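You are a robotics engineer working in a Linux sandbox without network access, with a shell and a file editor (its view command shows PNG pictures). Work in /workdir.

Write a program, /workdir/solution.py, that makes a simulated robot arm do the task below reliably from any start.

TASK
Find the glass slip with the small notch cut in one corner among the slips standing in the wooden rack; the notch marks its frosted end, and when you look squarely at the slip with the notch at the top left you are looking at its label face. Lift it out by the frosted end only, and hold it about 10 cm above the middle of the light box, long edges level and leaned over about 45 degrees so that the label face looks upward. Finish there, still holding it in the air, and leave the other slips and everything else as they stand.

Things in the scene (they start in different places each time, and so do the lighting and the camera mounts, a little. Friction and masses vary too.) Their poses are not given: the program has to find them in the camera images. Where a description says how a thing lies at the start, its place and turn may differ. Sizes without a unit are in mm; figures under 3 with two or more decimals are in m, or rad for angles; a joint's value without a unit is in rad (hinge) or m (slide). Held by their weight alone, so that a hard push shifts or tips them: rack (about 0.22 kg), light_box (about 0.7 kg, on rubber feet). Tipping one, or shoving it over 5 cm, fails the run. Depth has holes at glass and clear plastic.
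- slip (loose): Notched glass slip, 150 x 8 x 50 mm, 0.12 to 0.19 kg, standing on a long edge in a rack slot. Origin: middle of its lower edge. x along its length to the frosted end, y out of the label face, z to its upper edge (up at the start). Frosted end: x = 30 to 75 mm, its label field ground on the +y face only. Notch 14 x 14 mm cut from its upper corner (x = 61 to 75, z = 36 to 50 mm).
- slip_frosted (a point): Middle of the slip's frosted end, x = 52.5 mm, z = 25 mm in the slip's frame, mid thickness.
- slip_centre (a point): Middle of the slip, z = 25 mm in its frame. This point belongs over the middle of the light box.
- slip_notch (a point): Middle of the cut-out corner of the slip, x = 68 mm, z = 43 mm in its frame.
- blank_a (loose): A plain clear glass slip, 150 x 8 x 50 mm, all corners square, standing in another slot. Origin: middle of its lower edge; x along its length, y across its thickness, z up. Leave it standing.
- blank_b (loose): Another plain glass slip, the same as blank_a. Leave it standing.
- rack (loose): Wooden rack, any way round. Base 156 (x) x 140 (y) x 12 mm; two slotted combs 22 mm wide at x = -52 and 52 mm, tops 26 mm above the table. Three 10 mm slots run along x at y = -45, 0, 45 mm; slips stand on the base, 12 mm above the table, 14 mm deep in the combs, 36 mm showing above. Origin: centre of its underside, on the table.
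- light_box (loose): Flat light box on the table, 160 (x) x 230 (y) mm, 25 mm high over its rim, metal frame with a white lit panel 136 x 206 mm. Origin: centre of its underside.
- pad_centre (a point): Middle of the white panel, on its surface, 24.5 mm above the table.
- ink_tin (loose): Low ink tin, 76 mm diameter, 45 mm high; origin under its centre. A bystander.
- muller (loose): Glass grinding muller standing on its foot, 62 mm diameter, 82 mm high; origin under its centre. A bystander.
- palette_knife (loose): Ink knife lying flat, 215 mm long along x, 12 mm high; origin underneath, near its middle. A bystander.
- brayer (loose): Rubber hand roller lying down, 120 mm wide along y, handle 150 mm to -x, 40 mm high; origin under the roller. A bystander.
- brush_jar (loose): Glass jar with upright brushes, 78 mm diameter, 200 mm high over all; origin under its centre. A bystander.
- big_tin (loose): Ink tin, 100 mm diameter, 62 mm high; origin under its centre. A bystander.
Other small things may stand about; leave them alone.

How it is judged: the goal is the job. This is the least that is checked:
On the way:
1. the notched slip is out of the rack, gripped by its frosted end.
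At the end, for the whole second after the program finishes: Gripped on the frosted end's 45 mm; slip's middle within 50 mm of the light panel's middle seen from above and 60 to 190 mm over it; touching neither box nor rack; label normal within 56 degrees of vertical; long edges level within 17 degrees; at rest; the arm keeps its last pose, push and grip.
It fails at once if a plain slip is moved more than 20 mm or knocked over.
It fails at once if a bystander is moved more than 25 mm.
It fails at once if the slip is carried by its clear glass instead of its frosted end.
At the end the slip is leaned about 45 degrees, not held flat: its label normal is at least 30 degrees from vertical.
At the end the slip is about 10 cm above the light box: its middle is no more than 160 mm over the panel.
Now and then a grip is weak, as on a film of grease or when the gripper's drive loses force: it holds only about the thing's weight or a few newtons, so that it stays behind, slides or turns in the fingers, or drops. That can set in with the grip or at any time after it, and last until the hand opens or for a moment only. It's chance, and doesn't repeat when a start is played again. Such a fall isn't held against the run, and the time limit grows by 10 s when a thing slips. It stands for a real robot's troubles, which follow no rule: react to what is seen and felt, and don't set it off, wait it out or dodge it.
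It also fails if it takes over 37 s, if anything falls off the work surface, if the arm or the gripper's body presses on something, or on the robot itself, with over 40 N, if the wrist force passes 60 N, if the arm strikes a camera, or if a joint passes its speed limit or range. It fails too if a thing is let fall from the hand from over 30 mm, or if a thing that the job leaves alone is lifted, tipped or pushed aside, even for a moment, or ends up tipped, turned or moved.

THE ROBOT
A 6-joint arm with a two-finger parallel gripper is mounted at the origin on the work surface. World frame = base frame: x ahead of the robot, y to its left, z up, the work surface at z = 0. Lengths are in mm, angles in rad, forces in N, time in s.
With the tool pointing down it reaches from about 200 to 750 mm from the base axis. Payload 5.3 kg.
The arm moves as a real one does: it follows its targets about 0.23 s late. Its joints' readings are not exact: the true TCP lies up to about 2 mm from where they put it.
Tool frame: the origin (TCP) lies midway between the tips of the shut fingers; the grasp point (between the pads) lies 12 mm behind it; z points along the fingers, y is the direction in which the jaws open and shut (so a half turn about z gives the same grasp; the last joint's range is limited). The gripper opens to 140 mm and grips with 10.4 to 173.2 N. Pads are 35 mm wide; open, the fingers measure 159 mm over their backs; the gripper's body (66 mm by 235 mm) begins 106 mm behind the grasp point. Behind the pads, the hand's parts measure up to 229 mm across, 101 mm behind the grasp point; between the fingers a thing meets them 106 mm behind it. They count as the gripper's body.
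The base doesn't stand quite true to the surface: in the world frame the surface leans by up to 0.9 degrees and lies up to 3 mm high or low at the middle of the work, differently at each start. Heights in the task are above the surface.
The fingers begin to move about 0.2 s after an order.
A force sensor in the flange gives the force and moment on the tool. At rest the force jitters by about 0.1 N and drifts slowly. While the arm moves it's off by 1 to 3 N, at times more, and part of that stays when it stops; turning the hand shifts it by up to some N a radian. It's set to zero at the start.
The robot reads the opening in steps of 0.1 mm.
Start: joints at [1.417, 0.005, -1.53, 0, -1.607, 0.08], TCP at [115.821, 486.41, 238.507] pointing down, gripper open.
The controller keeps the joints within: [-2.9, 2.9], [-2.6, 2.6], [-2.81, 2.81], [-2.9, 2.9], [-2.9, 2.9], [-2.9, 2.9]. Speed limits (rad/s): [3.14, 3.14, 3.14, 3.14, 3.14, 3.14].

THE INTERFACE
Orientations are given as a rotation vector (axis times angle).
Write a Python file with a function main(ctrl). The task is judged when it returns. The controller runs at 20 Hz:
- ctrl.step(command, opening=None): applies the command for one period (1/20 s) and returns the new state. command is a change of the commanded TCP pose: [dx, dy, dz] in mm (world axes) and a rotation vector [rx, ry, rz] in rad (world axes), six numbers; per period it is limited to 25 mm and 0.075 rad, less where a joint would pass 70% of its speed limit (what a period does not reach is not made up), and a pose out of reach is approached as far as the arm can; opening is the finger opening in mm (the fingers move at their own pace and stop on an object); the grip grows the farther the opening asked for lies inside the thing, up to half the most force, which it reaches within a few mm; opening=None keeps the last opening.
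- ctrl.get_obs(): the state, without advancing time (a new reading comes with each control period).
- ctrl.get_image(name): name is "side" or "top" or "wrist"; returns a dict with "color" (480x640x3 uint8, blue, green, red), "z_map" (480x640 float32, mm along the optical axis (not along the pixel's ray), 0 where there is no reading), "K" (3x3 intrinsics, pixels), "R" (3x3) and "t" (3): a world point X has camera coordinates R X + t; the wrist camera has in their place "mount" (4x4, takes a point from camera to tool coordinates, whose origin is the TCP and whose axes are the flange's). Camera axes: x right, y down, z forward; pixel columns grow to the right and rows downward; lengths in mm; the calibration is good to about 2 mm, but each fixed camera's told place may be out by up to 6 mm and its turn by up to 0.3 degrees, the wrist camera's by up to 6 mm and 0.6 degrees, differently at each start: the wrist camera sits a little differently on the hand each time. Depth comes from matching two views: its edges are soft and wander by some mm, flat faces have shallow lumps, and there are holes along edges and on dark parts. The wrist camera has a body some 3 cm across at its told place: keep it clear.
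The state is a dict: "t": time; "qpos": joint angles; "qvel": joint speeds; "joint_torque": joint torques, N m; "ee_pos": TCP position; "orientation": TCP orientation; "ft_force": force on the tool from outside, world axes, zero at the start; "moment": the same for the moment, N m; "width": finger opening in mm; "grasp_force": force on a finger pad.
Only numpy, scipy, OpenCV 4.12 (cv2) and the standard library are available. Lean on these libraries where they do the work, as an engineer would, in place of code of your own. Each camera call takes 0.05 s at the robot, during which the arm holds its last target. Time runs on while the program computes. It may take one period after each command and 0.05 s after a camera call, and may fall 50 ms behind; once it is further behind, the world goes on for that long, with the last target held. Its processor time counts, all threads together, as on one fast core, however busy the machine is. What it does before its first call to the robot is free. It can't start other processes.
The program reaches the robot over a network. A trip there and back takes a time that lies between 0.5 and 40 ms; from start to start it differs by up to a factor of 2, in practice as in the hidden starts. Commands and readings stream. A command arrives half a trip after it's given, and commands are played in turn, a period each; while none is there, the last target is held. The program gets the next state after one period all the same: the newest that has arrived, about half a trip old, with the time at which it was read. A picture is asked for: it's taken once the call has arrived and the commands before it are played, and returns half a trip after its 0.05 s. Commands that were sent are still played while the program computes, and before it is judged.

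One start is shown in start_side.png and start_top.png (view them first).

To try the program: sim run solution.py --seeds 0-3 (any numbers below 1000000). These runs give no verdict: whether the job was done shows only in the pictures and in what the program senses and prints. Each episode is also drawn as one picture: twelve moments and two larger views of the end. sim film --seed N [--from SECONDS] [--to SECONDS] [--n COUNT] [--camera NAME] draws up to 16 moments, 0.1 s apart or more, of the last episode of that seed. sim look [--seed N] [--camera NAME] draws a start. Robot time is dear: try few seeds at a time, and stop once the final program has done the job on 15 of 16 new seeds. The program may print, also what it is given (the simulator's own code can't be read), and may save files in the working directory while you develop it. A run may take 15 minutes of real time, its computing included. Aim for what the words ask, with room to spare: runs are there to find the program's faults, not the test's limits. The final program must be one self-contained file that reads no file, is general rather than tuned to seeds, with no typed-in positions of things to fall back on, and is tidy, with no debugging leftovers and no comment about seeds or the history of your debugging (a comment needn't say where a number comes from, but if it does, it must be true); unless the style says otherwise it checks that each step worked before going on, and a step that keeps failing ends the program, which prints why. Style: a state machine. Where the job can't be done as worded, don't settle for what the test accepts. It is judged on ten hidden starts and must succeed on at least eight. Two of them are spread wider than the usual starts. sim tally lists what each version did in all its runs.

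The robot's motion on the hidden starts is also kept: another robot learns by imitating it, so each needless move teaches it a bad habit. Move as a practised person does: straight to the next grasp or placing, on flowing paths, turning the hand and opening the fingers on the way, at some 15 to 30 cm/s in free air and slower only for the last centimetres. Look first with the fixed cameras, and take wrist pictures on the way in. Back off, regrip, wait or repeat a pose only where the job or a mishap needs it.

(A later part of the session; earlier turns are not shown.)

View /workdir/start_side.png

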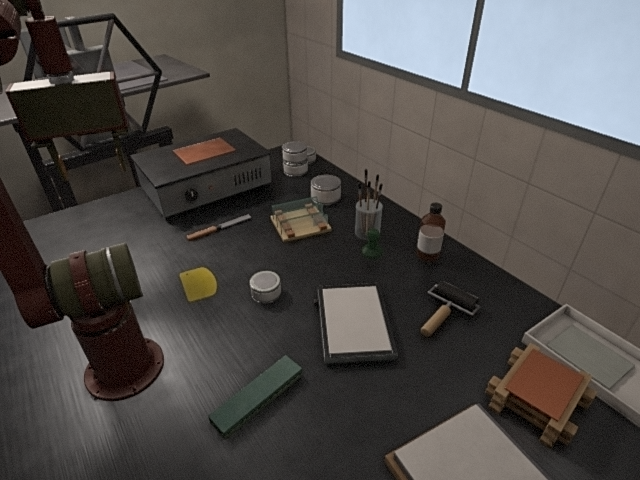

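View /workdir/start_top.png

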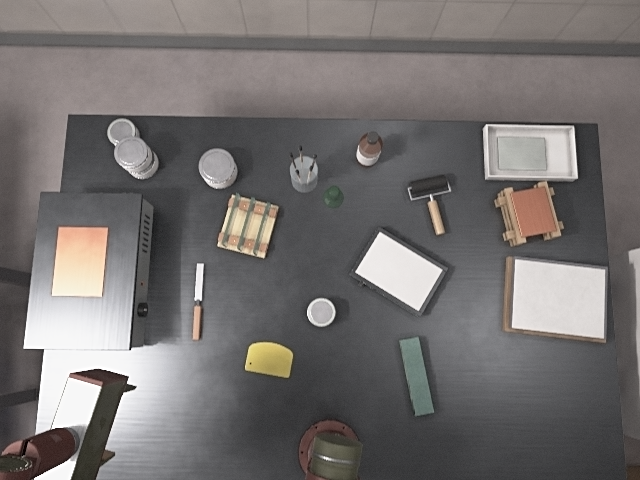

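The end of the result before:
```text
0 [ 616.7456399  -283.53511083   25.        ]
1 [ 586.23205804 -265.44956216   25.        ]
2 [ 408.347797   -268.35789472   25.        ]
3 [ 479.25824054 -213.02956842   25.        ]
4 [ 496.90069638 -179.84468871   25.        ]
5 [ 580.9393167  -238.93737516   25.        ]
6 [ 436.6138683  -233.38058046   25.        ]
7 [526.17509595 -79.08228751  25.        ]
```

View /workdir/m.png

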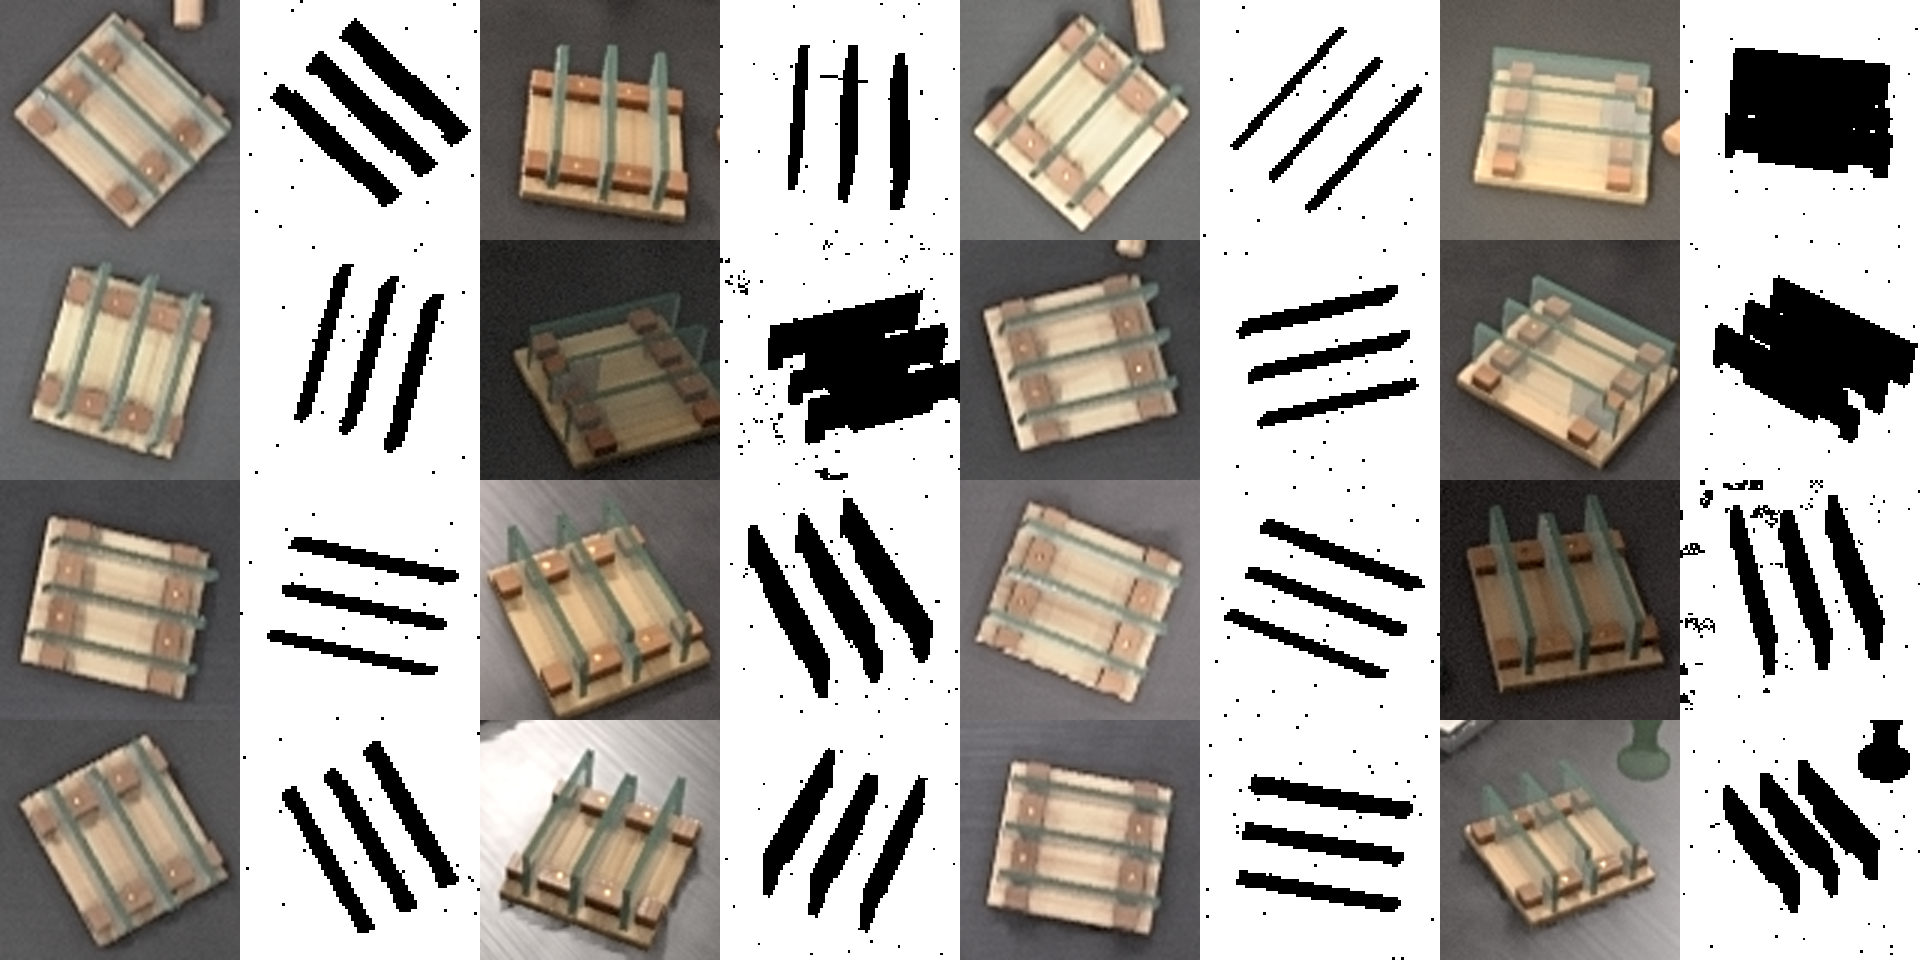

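```bash
cd /workdir; cat > per0.py <<'E'
import numpy as np, cv2
from scipy.spatial.transform import Rotation as Rot
def cloud(im):
    K=im['K'];z=im['z_map'];v,u=np.mgrid[:480,:640]
    P=np.stack([(u-K[0,2])/K[0,0]*z,(v-K[1,2])/K[1,1]*z,z],-1)
    return (P-im['t'])@im['R']
def plane(im):
    W=cloud(im)[::4,::4].reshape(-1,3)
    W=W[(abs(W[:,2])<25)&(W[:,0]>100)&(W[:,0]<850)&(abs(W[:,1])<600)]
    A=np.c_[W[:,:2],np.ones(len(W))];k=np.ones(len(W),bool)
    for th in (12,8,5,5):
        c=np.linalg.lstsq(A[k],W[k,2],rcond=None)[0];k=abs(A@c-W[:,2])<th
    return c
def rack(im,c):
    s=4;x0,y0=100,-600
    M=np.array([[s,0,x0],[0,s,y0],[0,0,1.]])
    B=np.array([[1,0,0],[0,1,0],[c[0],c[1],c[2]+37]])
    H=im['K']@(im['R']@B+np.outer(im['t'],[0,0,1]))@M
    m=cv2.warpPerspective((im['z_map']==0).astype('f4'),H,(200,300),flags=cv2.WARP_INVERSE_MAP|1)
    g=np.arange(-28,29)*s;X,Y=np.meshgrid(g,g);best=[]
    for a in np.radians(np.arange(0,180,3)):
        x=X*np.cos(a)+Y*np.sin(a);y=-X*np.sin(a)+Y*np.cos(a)
        T=((abs(x)<77)&(np.minimum(abs(y),abs(abs(y)-45))<7)).astype('f4')
        r=cv2.matchTemplate(m,T,cv2.TM_CCOEFF_NORMED);_,v,_,l=cv2.minMaxLoc(r)
        best.append((v,x0+s*(l[0]+28),y0+s*(l[1]+28),a))
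    return max(best)
E
python3 -c "
from per0 import *
import pickle,time
W=[]
for s in range(8):
  D=pickle.load(open(f'd/s{s}.pkl','rb'));t=time.time();c=plane(D['top']);print(c,plane(D['side']),rack(D['top'],c),time.time()-t)
  w=D['wrist'];h=cv2.applyColorMap(np.clip((w['z_map']-100)*255/200,0,255).astype('u1'),cv2.COLORMAP_TURBO);h[w['z_map']==0]=0
  W.append(np.vstack([w['color'][240:],h[240:]]))
cv2.imwrite('m.png',np.vstack([np.hstack(W[:3]),np.hstack(W[3:6])]))
"
cat per0.py > probe.py; cat >> probe.py <<'E'
import pickle
def main(ctrl):
    top=ctrl.get_image('top');c=plane(top);_,x,y,a=rack(top,c)
    o=ctrl.get_obs();S=dict(p=o['ee_pos'].copy(),R=Rot.from_rotvec(o['orientation']))
    L=[];I=[]
    def snap():
        a=ctrl.get_obs();im=ctrl.get_image('wrist');im['before']=a;im['after']=ctrl.get_obs();I.append(im)
    def go(p,R,n,op=None,snaps=()):
        p0,R0=S['p'],S['R'];w=(R*R0.inv()).as_rotvec();s0=0
        for i in range(1,n+1):
            s=(1-np.cos(np.pi*i/n))/2
            o=ctrl.step(np.r_[(p-p0),w]*(s-s0),op);s0=s;o['cmd']=p0+(p-p0)*s;o['cmdR']=(Rot.from_rotvec(w*s)*R0).as_rotvec();L.append(o)
            if i in snaps:snap()
        S.update(p=p,R=R)
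    a=(a+np.pi/2)%np.pi-np.pi/2
    R=Rot.from_euler('z',a)*Rot.from_euler('x',np.pi)
    ex=R.apply([1,0,0]);ey=R.apply([0,1,0]);ey*=np.sign(ey[1]);C=np.array([x,y,c@[x,y,1]])
    go(C+ey*90+[0,0,200],R,50,36,(35,42,48))
    go(C-ex*15+ey*30+[0,0,140],R,14,None,(7,14))
    go(C-ex*15+[0,0,100],R,10,None,(10,))
    go(S['p'],R,10,None,(10,))
    go(np.array([450,0,250.]),Rot.from_euler('x',.7)*R,30)
    go(np.array([480,100,220.]),Rot.from_euler('y',-.8)*Rot.from_euler('z',.8)*R,35)
    go(S['p'],S['R'],8)
    pickle.dump((L,I),open('/workdir/d/probe_%d.pkl'%x,'wb'))
E
sim run probe.py --seeds 1-2; ls d
```

View /workdir/m.png

```text
[4.68358959e-04 9.96054625e-03 1.57804343e+00] [-0.00439259  0.01220808  3.28946213] (0.7621051669120789, 624, -288, np.float64(0.7853981633974483)) 0.09352231025695801
[-1.34212259e-02  3.81460605e-03  6.43381237e+00] [-1.53360465e-02 -1.01277248e-03  2.30906523e+00] (0.8983333706855774, 592, -272, np.float64(2.827433388230814)) 0.08397340774536133
[ 0.00574067  0.01004349 -2.26028201] [ 0.00780673  0.01255537 -1.49821447] (0.9023788571357727, 404, -272, np.float64(1.361356816555577)) 0.06790900230407715
[ 1.47520000e-02  7.06976985e-04 -2.80507369e+00] [ 1.54798228e-02 -9.83182227e-04 -1.29806899e+01] (0.8777846693992615, 480, -216, np.float64(0.5235987755982988)) 0.07283544540405273
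[-1.08474834e-02 -2.76726483e-03  6.47067032e+00] [-1.13198156e-02  6.91484145e-04  3.75145158e+00] (0.8252683281898499, 496, -180, np.float64(2.4085543677521746)) 0.06873846054077148
[-4.47827888e-04  1.33354835e-02 -1.19847938e+00] [5.71322047e-04 1.57345956e-02 6.49066275e+00] (0.9185464382171631, 584, -244, np.float64(1.7802358370342162)) 0.06526708602905273
[-9.66022705e-03 -1.98559454e-03  1.02810668e+01] [-5.93438768e-03  2.45825808e-03  4.99574783e+00] (0.918216347694397, 436, -236, np.float64(1.2042771838760873)) 0.06642842292785645
[ 0.01163112  0.01095715 -9.08767337] [ 0.0069753   0.01202556 -1.81587551] (0.9017709493637085, 524, -84, np.float64(1.413716694115407)) 0.06570100784301758
seed 1: ran (9.65 s)
  peaks (forces smoothed over 0.04 s; joint_speed as a share of its limit): {'wrist_N': 2.83, 'joint_speed': 0.45}
seed 2: ran (9.64 s)
  peaks (forces smoothed over 0.04 s; joint_speed as a share of its limit): {'wrist_N': 2.59, 'joint_speed': 0.6}
seed 1 drawn, picture: /workdir/pics/film_10_1.png
seed 2 drawn, picture: /workdir/pics/film_10_2.png
2 run
probe_404.pkl
probe_592.pkl
s0.pkl
s1.pkl
s2.pkl
s3.pkl
s4.pkl
s5.pkl
s6.pkl
s7.pkl
```

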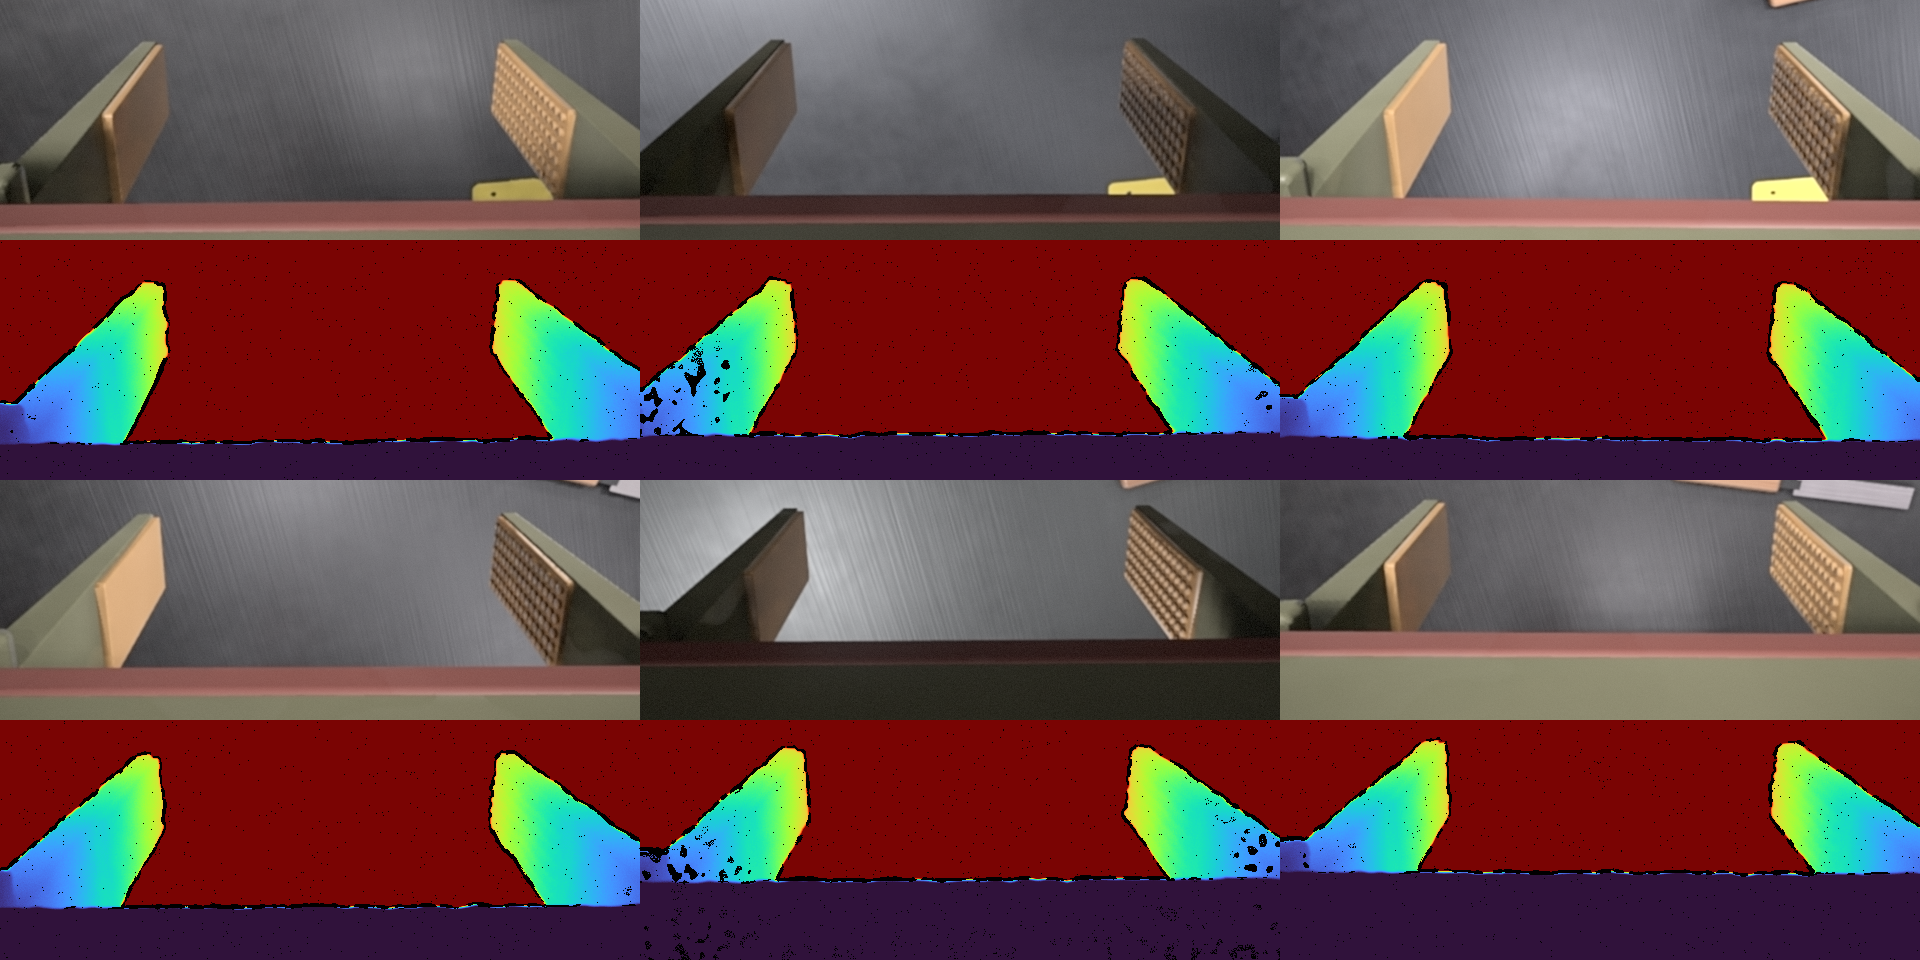

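```bash
cd /workdir; python3 -c "
from per0 import *
import pickle
rows=[]
for f in (592,404):
  L,I=pickle.load(open(f'd/probe_{f}.pkl','rb'));W=[]
  for w in I: print(w['before']['t'],w['after']['t'],w['before']['ee_pos'],w['after']['ee_pos'],w.keys())
  for w in [I[1],I[3],I[6]]:
    h=cv2.applyColorMap(np.clip((w['z_map']-150)*255/400,0,255).astype('u1'),cv2.COLORMAP_TURBO);h[w['z_map']==0]=0
    W.append(np.vstack([w['color'],h]))
  rows.append(np.hstack(W))
cv2.imwrite('m.png',np.vstack(rows))
"
```

View /workdir/m.png

View /workdir/pics/film_10_1.png

```text
1.8083 1.8667 [443.57502765  50.30424761 213.36962892] [460.1370186   28.06097012 212.36275362] dict_keys(['color', 'z_map', 'K', 'mount', 'before', 'after'])
2.2167 2.2833 [535.63974227 -75.51344144 207.08435867] [549.86125503 -93.48452754 206.20258654] dict_keys(['color', 'z_map', 'K', 'mount', 'before', 'after'])
2.5833 2.6417 [ 591.72125624 -148.32801111  202.74950546] [ 597.46993079 -156.16558677  202.23060608] dict_keys(['color', 'z_map', 'K', 'mount', 'before', 'after'])
3.0917 3.15 [ 608.83959838 -183.64229006  194.40237137] [ 607.21166077 -188.3221191   188.3890156 ] dict_keys(['color', 'z_map', 'K', 'mount', 'before', 'after'])
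3.5 3.5667 [ 588.81927021 -217.52012262  150.49956023] [ 585.87053147 -222.2657416   145.82104263] dict_keys(['color', 'z_map', 'K', 'mount', 'before', 'after'])
4.0667 4.125 [ 577.10436247 -247.46095735  120.10946814] [ 575.63477691 -251.18993815  114.35920491] dict_keys(['color', 'z_map', 'K', 'mount', 'before', 'after'])
4.625 4.6917 [ 572.04732568 -258.83330724   98.84121944] [ 572.00821831 -258.85422371   98.64734191] dict_keys(['color', 'z_map', 'K', 'mount', 'before', 'after'])
1.8083 1.8667 [252.96183143  -3.15550283 211.89648512] [258.5001029  -27.33959568 209.76756002] dict_keys(['color', 'z_map', 'K', 'mount', 'before', 'after'])
2.2167 2.275 [ 285.03784468 -139.28914904  204.21903389] [ 289.4464271  -156.38706296  203.4230607 ] dict_keys(['color', 'z_map', 'K', 'mount', 'before', 'after'])
2.575 2.6417 [ 304.12963989 -217.51590011  200.02259167] [ 306.64998844 -227.3521922   199.46624158] dict_keys(['color', 'z_map', 'K', 'mount', 'before', 'after'])
3.0917 3.15 [ 322.59540497 -255.81153489  190.51860977] [ 327.09593368 -258.7074119   185.65462131] dict_keys(['color', 'z_map', 'K', 'mount', 'before', 'after'])
3.5 3.5583 [ 356.94129786 -274.92117209  152.72356169] [ 361.46064952 -276.82650393  147.81250367] dict_keys(['color', 'z_map', 'K', 'mount', 'before', 'after'])
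4.0583 4.1167 [ 388.82545619 -284.20010411  114.69396253] [ 392.50602949 -284.9621181   109.27987623] dict_keys(['color', 'z_map', 'K', 'mount', 'before', 'after'])
4.6167 4.6833 [ 401.06694621 -286.26656098   98.10466224] [ 401.12312171 -286.28453673   98.02363349] dict_keys(['color', 'z_map', 'K', 'mount', 'before', 'after'])
```

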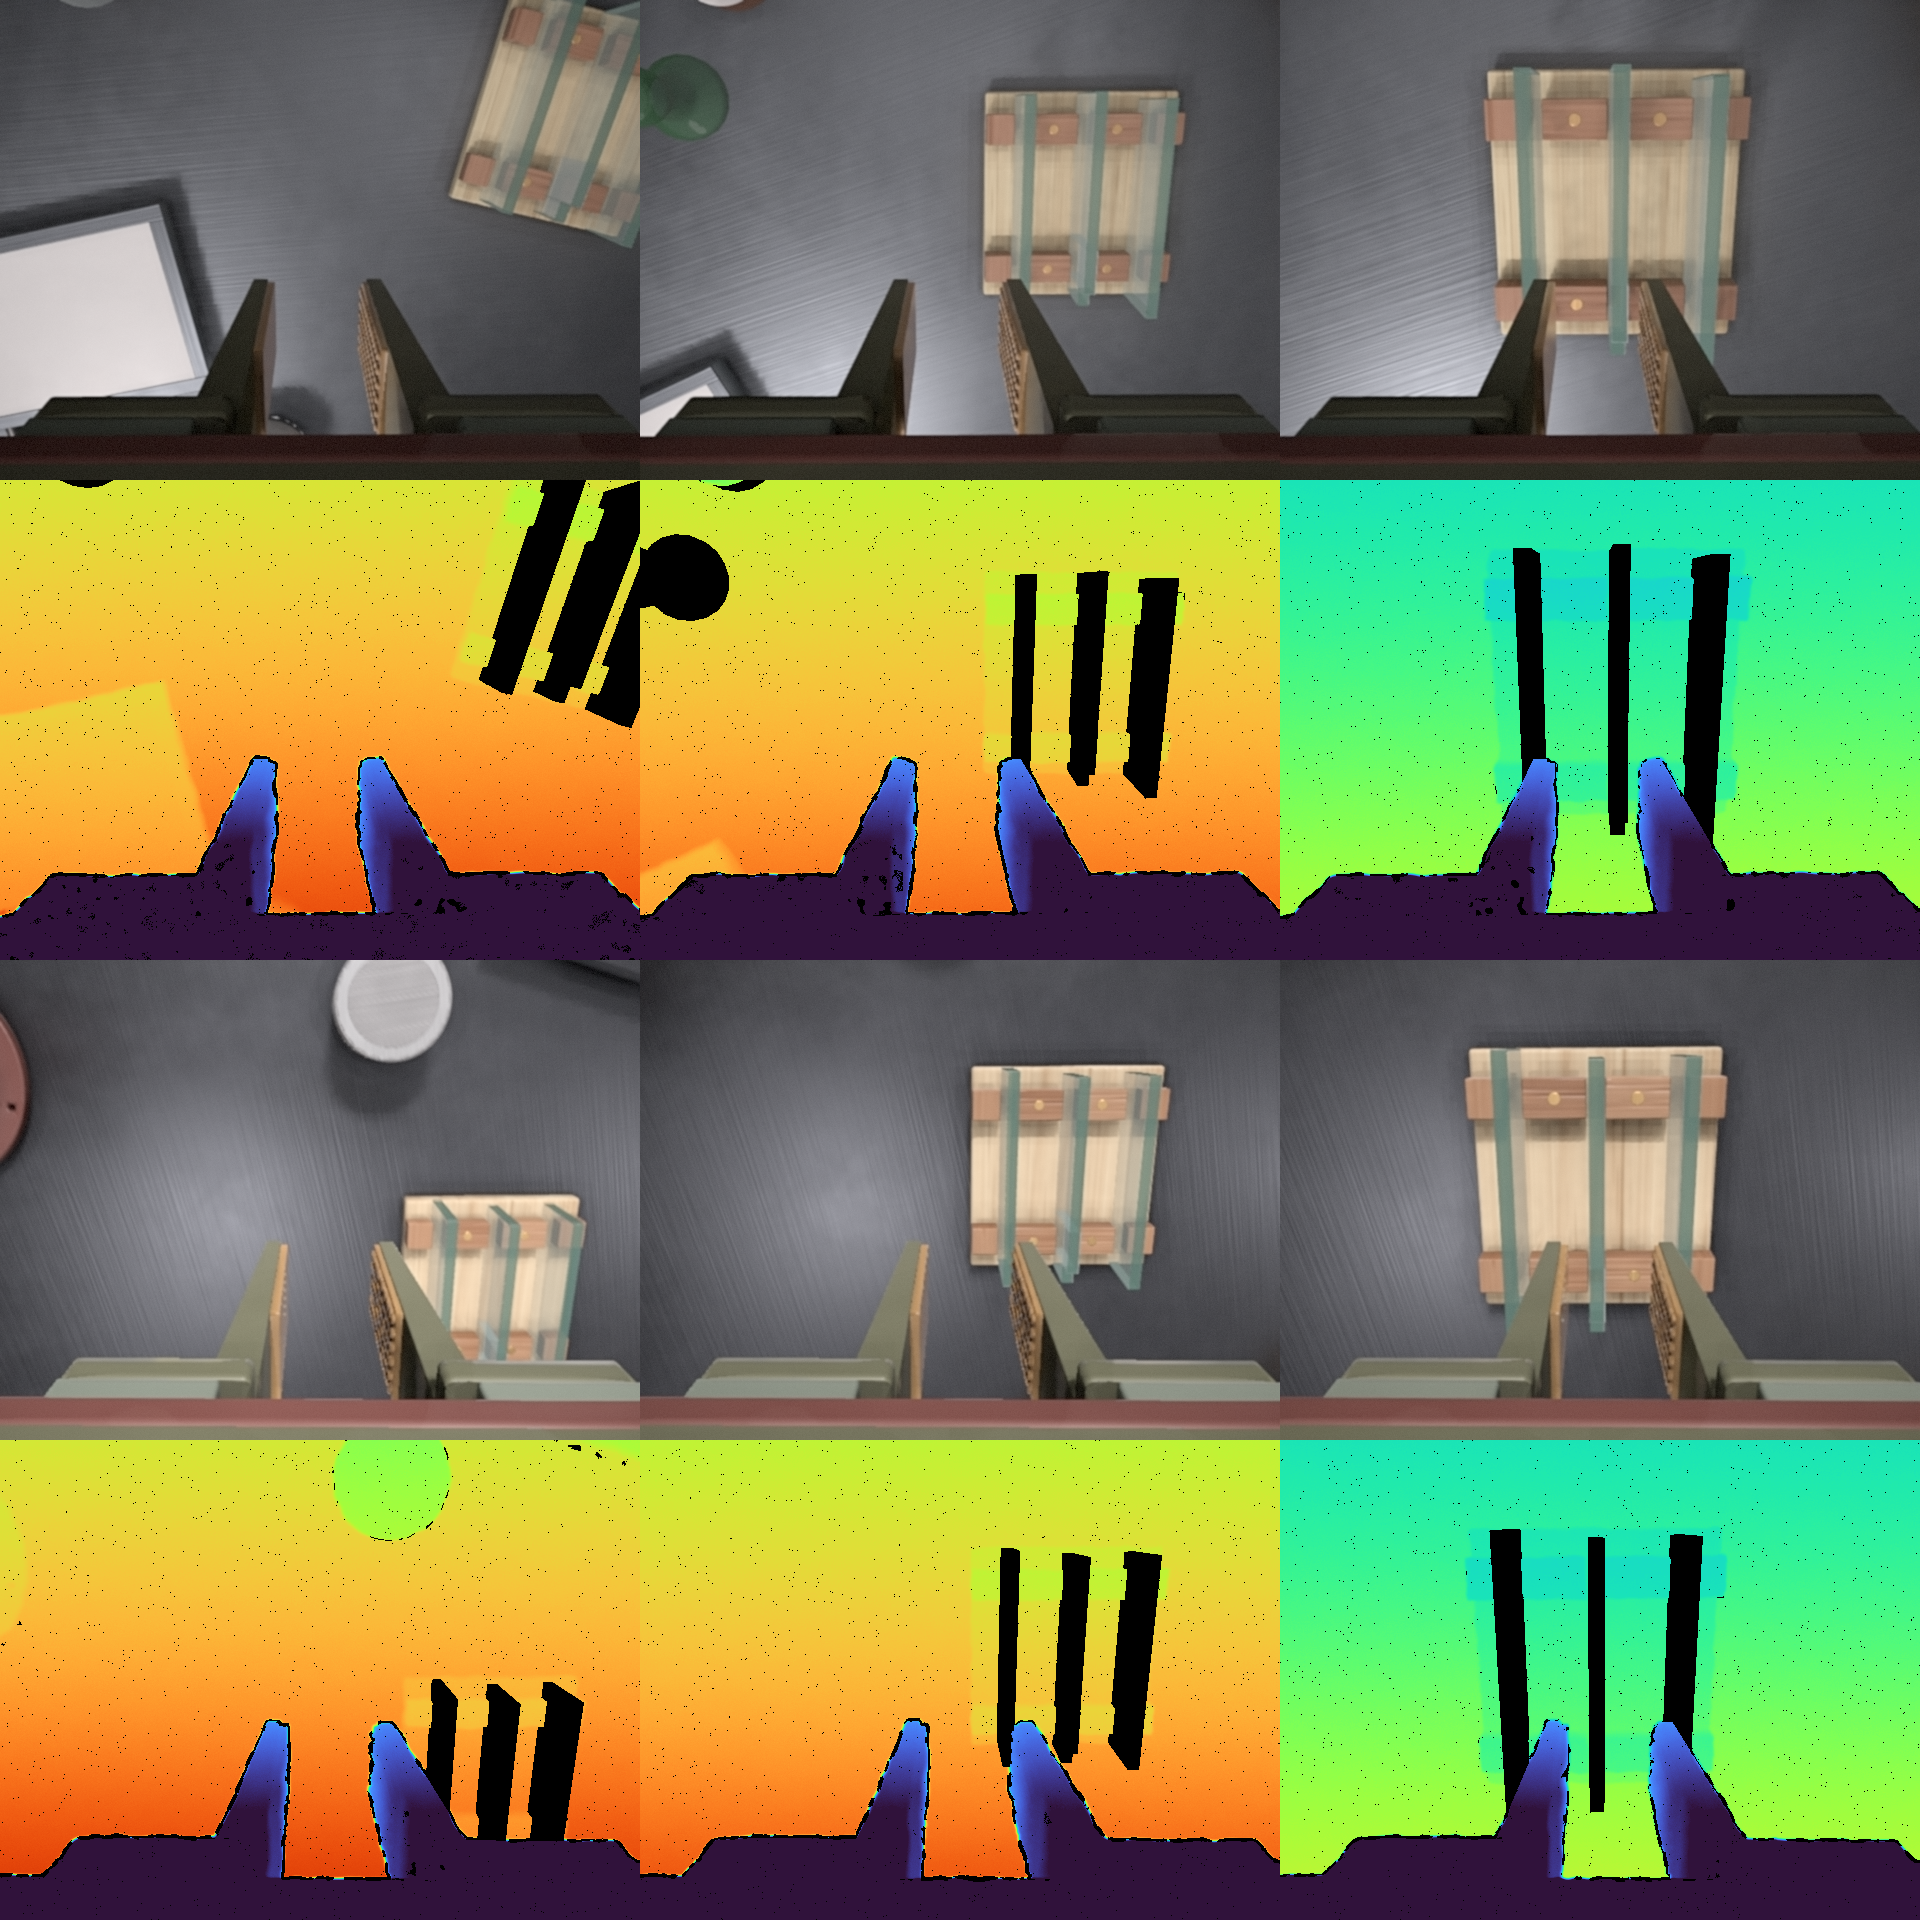

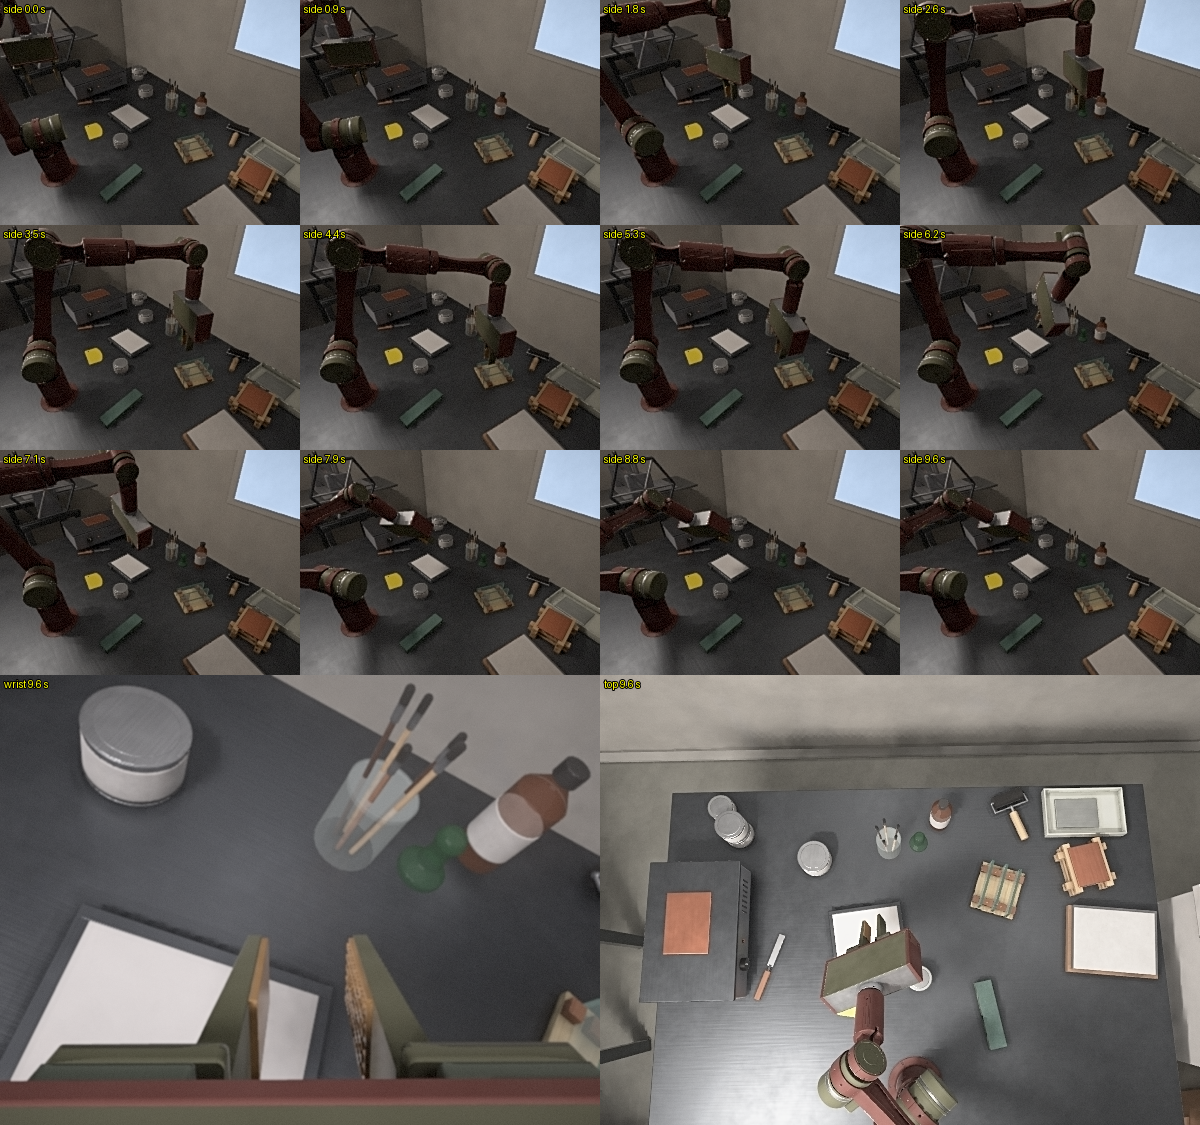

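```bash
cd /workdir; cat > kin.py <<'E'
from per0 import *
import pickle,itertools
np.set_printoptions(precision=3,suppress=True,linewidth=160)
L=sum([pickle.load(open(f'd/probe_{f}.pkl','rb'))[0] for f in (592,404)],[])
Q=np.array([o['qpos'] for o in L]);P=np.array([o['ee_pos'] for o in L]);R=Rot.from_rotvec([o['orientation'] for o in L])
print(Q.min(0),Q.max(0))
res=[]
for sg in itertools.product((1,-1),repeat=5):
    sg=(1,)+sg;r=Rot.identity(len(Q));Rs=[]
    for i,a in enumerate('zyyzyz'): r=r*Rot.from_euler(a,sg[i]*Q[:,i:i+1]);Rs.append(r.as_matrix())
    d=r.inv()*R;m=d.mean();res.append(((m.inv()*d).magnitude().mean(),sg,m.as_rotvec(),Rs))
res.sort(key=lambda x:x[0]);print([r[:3] for r in res[:3]])
Rs=res[0][3]
cols=[(0,0),(0,2),(1,0),(1,2),(2,0),(2,1),(2,2),(3,0),(3,1),(4,0),(4,2),(5,0),(5,1)]
A=np.stack([Rs[i][:,:,j].ravel() for i,j in cols],1);x=np.linalg.lstsq(A,P.ravel(),rcond=None)[0]
print(list(zip(cols,x.round(1))),np.std(A@x-P.ravel()))
for o in L[:157:3]:print(o['t'],o['cmd'],o['ee_pos']-o['cmd'],o['ft_force'],o['moment'],o['width'])
# fingers
import matplotlib
E
python3 kin.py; python3 -c "
from per0 import *
import pickle
img=np.full((900,1800,3),255,'u1')
for s,col in zip((0,2,3,5),((255,0,0),(0,160,0),(0,0,255),(0,0,0))):
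  w=pickle.load(open(f'd/s{s}.pkl','rb'))['wrist'];M=w['mount'];w['R']=M[:3,:3].T;w['t']=-M[:3,:3].T@M[:3,3]
  P=cloud(w)[(w['z_map']>0)&(w['z_map']<260)]
  for a,b,o in ((1,2,(900,600)),):
    u=(P[:,a]*8+o[0]).astype(int);v=(P[:,b]*8+800).astype(int);k=(u>=0)&(u<1800)&(v>=0)&(v<900);img[v[k],u[k]]=col
for y in (-80,-70,70,80):cv2.line(img,(900+y*8,0),(900+y*8,899),(0,200,200))
for z in (0,-30,-60):cv2.line(img,(0,800+z*8),(1799,800+z*8),(0,200,200))
cv2.imwrite('m.png',img)"
```

View /workdir/m.png

```text
[-0.573 -0.861 -2.477 -0.611 -1.812 -1.935] [ 1.417  0.357 -1.216  0.618 -0.942  0.449]
[(np.float64(4.52446311985574e-16), (1, 1, -1, 1, -1, 1), array([0.   , 0.   , 3.142])), (np.float64(0.17179644105125996), (1, -1, 1, -1, -1, -1), array([-3.089,  0.017,  0.011])), (np.float64(0.2723561061232661), (1, -1, 1, -1, 1, 1), array([ 0.064,  0.006, -3.129]))]
[((0, 0), np.float64(0.0)), ((0, 2), np.float64(252.1)), ((1, 0), np.float64(0.0)), ((1, 2), np.float64(397.5)), ((2, 0), np.float64(-0.0)), ((2, 1), np.float64(14.8)), ((2, 2), np.float64(496.6)), ((3, 0), np.float64(0.0)), ((3, 1), np.float64(-54.8)), ((4, 0), np.float64(0.0)), ((4, 2), np.float64(428.9)), ((5, 0), np.float64(0.0)), ((5, 1), np.float64(0.0))] 3.192431085279252e-13
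0.1083 [116.225 485.472 237.977] [-0.524  0.679  0.054] [ 0.189 -0.126 -0.006] [-0.001  0.01  -0.008] 140.298
0.2583 [123.646 475.571 237.379] [-7.934 10.575  0.675] [-1.329  0.887 -0.495] [0.077 0.134 0.02 ] 140.298
0.4083 [139.715 454.132 236.086] [-19.5    25.975   1.835] [-1.366  1.988  1.08 ] [0.124 0.083 0.034] 110.14800000000001
0.5583 [163.863 421.914 234.143] [-30.995  40.97    2.873] [-0.015  2.563  1.236] [0.099 0.088 0.002] 65.79400000000001
0.7083 [195.235 380.058 231.618] [-41.604  55.965   4.21 ] [-1.658  1.46  -2.061] [0.09  0.094 0.031] 37.788000000000004
0.8583 [232.719 330.048 228.602] [-50.664  70.273   5.347] [-3.306  1.233 -1.501] [0.069 0.101 0.025] 36.046
1.0083 [274.987 273.655 225.2  ] [-57.429  82.902   6.201] [-3.301 -0.649  0.931] [0.076 0.075 0.01 ] 36.046
1.1583 [320.542 212.876 221.534] [-62.025  92.458   6.75 ] [-4.471 -1.118 -2.163] [0.057 0.047 0.021] 36.046
1.3083 [367.77  149.865 217.734] [-66.35   98.004   7.002] [-4.076  0.912  2.26 ] [0.02  0.001 0.043] 36.046
1.4583 [414.998  86.855 213.933] [-72.09  100.673   7.681] [-3.124  1.647 -1.33 ] [-0.04   0.022  0.018] 36.046
1.6083 [460.552  26.076 210.267] [-75.4   102.076   6.683] [-6.633  3.852 -2.338] [-0.017  0.022  0.017] 36.046
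1.7583 [502.82  -30.317 206.866] [-73.695  99.938   7.351] [-7.269 -0.452 -0.074] [-0.015  0.022 -0.009] 36.046
1.9667 [540.304 -80.328 203.849] [-56.409  75.172   6.517] [-6.072  2.031  0.522] [-0.096 -0.045  0.005] 36.046
2.1167 [ 571.676 -122.183  201.325] [-57.427  74.71    7.015] [-8.005  1.42  -0.854] [ 0.011  0.029 -0.031] 36.046
2.3333 [ 595.824 -154.401  199.381] [-36.485  48.772   6.012] [-5.219 -0.996  0.548] [-0.228 -0.189 -0.046] 36.046
2.4833 [ 611.893 -175.84   198.088] [-31.435  43.037   5.474] [-6.853  1.711 -0.524] [-0.022  0.003 -0.053] 36.046
2.6917 [ 619.314 -185.741  197.491] [-17.73   23.859   4.34 ] [-6.995  0.563  0.702] [-0.106 -0.042 -0.05 ] 36.046
2.8417 [ 618.187 -189.001  194.48 ] [-9.111 16.707  6.218] [-7.552  1.515  0.449] [-0.043 -0.006 -0.056] 36.046
2.9917 [ 610.525 -201.245  180.467] [ 0.082 23.249 17.092] [-8.288  2.436 -1.378] [ 0.076  0.012 -0.056] 36.046
3.2 [ 599.758 -218.452  160.775] [ 4.983 25.89  21.05 ] [-6.446  1.469 -1.293] [-0.062  0.022 -0.057] 36.046
3.35 [ 590.583 -233.114  143.996] [ 6.375 28.772 20.567] [-8.734  1.433 -0.671] [ 0.049 -0.012 -0.041] 36.046
3.5 [ 587.005 -238.833  137.451] [ 1.815 21.313 13.049] [-8.109  2.152 -1.591] [-0.034  0.059 -0.03 ] 36.046
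3.7167 [ 585.094 -244.714  129.207] [-2.75  16.353 11.03 ] [-7.983  2.308 -0.303] [ 0.006  0.05  -0.035] 36.046
3.8667 [ 580.937 -257.507  111.271] [-0.287 23.693 23.206] [-8.286  2.842  0.079] [ 0.045  0.025 -0.041] 36.046
4.0167 [ 577.961 -266.667   98.43 ] [ 0.234 22.865 26.298] [-8.509  2.848  0.62 ] [ 0.033  0.04  -0.04 ] 36.046
4.225 [ 577.734 -267.365   97.451] [-4.169 11.817  9.149] [-7.811  1.151 -1.339] [-0.037  0.06  -0.048] 36.046
4.375 [ 577.734 -267.365   97.451] [-5.367  9.216  3.697] [-8.28   2.116 -0.009] [-0.009  0.063 -0.05 ] 36.046
4.525 [ 577.734 -267.365   97.451] [-5.637  8.613  1.842] [-7.548  1.792 -0.277] [ 0.018  0.038 -0.064] 36.046
4.7417 [ 577.384 -266.632   97.869] [-5.417  7.744  0.696] [-7.872  1.758  0.014] [ 0.019  0.036 -0.053] 36.046
4.8917 [ 572.213 -255.807  104.045] [-0.466 -3.328 -5.609] [-7.857  2.078  0.553] [ 0.017  0.018 -0.063] 36.046
5.0417 [ 561.33  -233.028  117.042] [  7.673 -21.096 -18.707] [-7.892  1.392 -1.201] [-0.117 -0.03  -0.049] 36.046
5.1917 [ 545.801 -200.524  135.588] [ 13.961 -34.609 -27.432] [-6.937  0.426  0.59 ] [-0.187 -0.005 -0.043] 36.046
5.3417 [ 527.146 -161.477  157.867] [ 19.901 -46.92  -33.855] [-8.396 -0.901 -1.046] [-0.361  0.009 -0.071] 36.046
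5.4917 [ 507.191 -119.709  181.698] [ 23.273 -53.822 -37.948] [-7.023  0.493 -1.153] [-0.548  0.007 -0.068] 36.046
5.6417 [487.89  -79.309 204.749] [ 23.917 -54.608 -38.599] [-6.152  0.845 -2.167] [-0.735  0.086 -0.038] 36.046
5.7917 [471.132 -44.231 224.763] [ 21.747 -49.302 -35.541] [-7.958  1.09  -2.518] [-0.935  0.083 -0.037] 36.046
5.9417 [458.557 -17.91  239.781] [ 16.929 -38.482 -29.058] [-8.666 -0.142 -2.769] [-1.122  0.1   -0.015] 36.046
6.0917 [451.396  -2.921 248.333] [  9.931 -23.316 -19.904] [-7.978  1.218 -2.532] [-1.246  0.152  0.005] 36.046
6.2417 [450.06    0.201 249.94 ] [ 1.549 -6.085 -9.227] [-8.561  1.232 -1.721] [-1.374  0.144  0.012] 36.046
6.3917 [450.956   3.188 249.044] [-4.235  0.706 -1.93 ] [-8.686  0.524 -2.53 ] [-1.426  0.104 -0.017] 36.046
6.5417 [452.865   9.549 247.135] [-9.929 -0.063  3.268] [-8.975 -0.222 -3.342] [-1.532  0.251  0.097] 36.046
6.6917 [455.648  18.826 244.352] [-10.12   -2.369   5.626] [-8.745 -2.219 -1.775] [-1.455  0.156 -0.04 ] 36.046
6.8417 [459.105  30.349 240.895] [-11.71   -5.454   6.323] [-7.686 -0.148 -5.076] [-1.304  0.26  -0.049] 36.046
6.9917 [462.987  43.288 237.013] [-13.082  -7.597   6.304] [-7.162 -1.35  -2.707] [-1.108  0.361 -0.048] 36.046
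7.1417 [467.013  56.712 232.987] [-14.483  -8.983   5.371] [-7.63   0.512 -2.009] [-0.86   0.548 -0.029] 36.046
7.2917 [470.895  69.651 229.105] [-16.003 -10.202   3.492] [-7.368 -2.501 -2.423] [-0.6    0.768 -0.028] 36.046
7.4417 [474.352  81.174 225.648] [-17.207 -11.706   0.928] [-8.106  0.356 -1.383] [-0.367  0.998  0.012] 36.046
7.5917 [477.135  90.451 222.865] [-16.82  -12.493  -1.145] [-7.712 -0.743 -2.943] [-0.201  1.236  0.009] 36.046
7.7417 [479.044  96.812 220.956] [-14.539 -10.225  -1.924] [-7.805 -1.926 -0.165] [-0.083  1.415  0.023] 36.046
7.8917 [479.94   99.799 220.06 ] [-11.53   -4.662  -1.806] [-7.292 -0.514 -2.88 ] [-0.004  1.567  0.025] 36.046
8.0417 [480. 100. 220.] [-9.151  1.588 -1.55 ] [-8.208 -0.534 -2.519] [0.038 1.63  0.031] 36.046
8.1917 [480. 100. 220.] [-7.896  5.091 -0.891] [-7.084  0.05  -2.649] [0.032 1.657 0.01 ] 36.046
8.3417 [480. 100. 220.] [-6.729  6.891  0.214] [-6.876 -1.648 -2.24 ] [0.012 1.647 0.017] 36.046
Traceback (most recent call last):
  File "/workdir/kin.py", line 19, in <module>
    import matplotlib
ModuleNotFoundError: No module named 'matplotlib'
```

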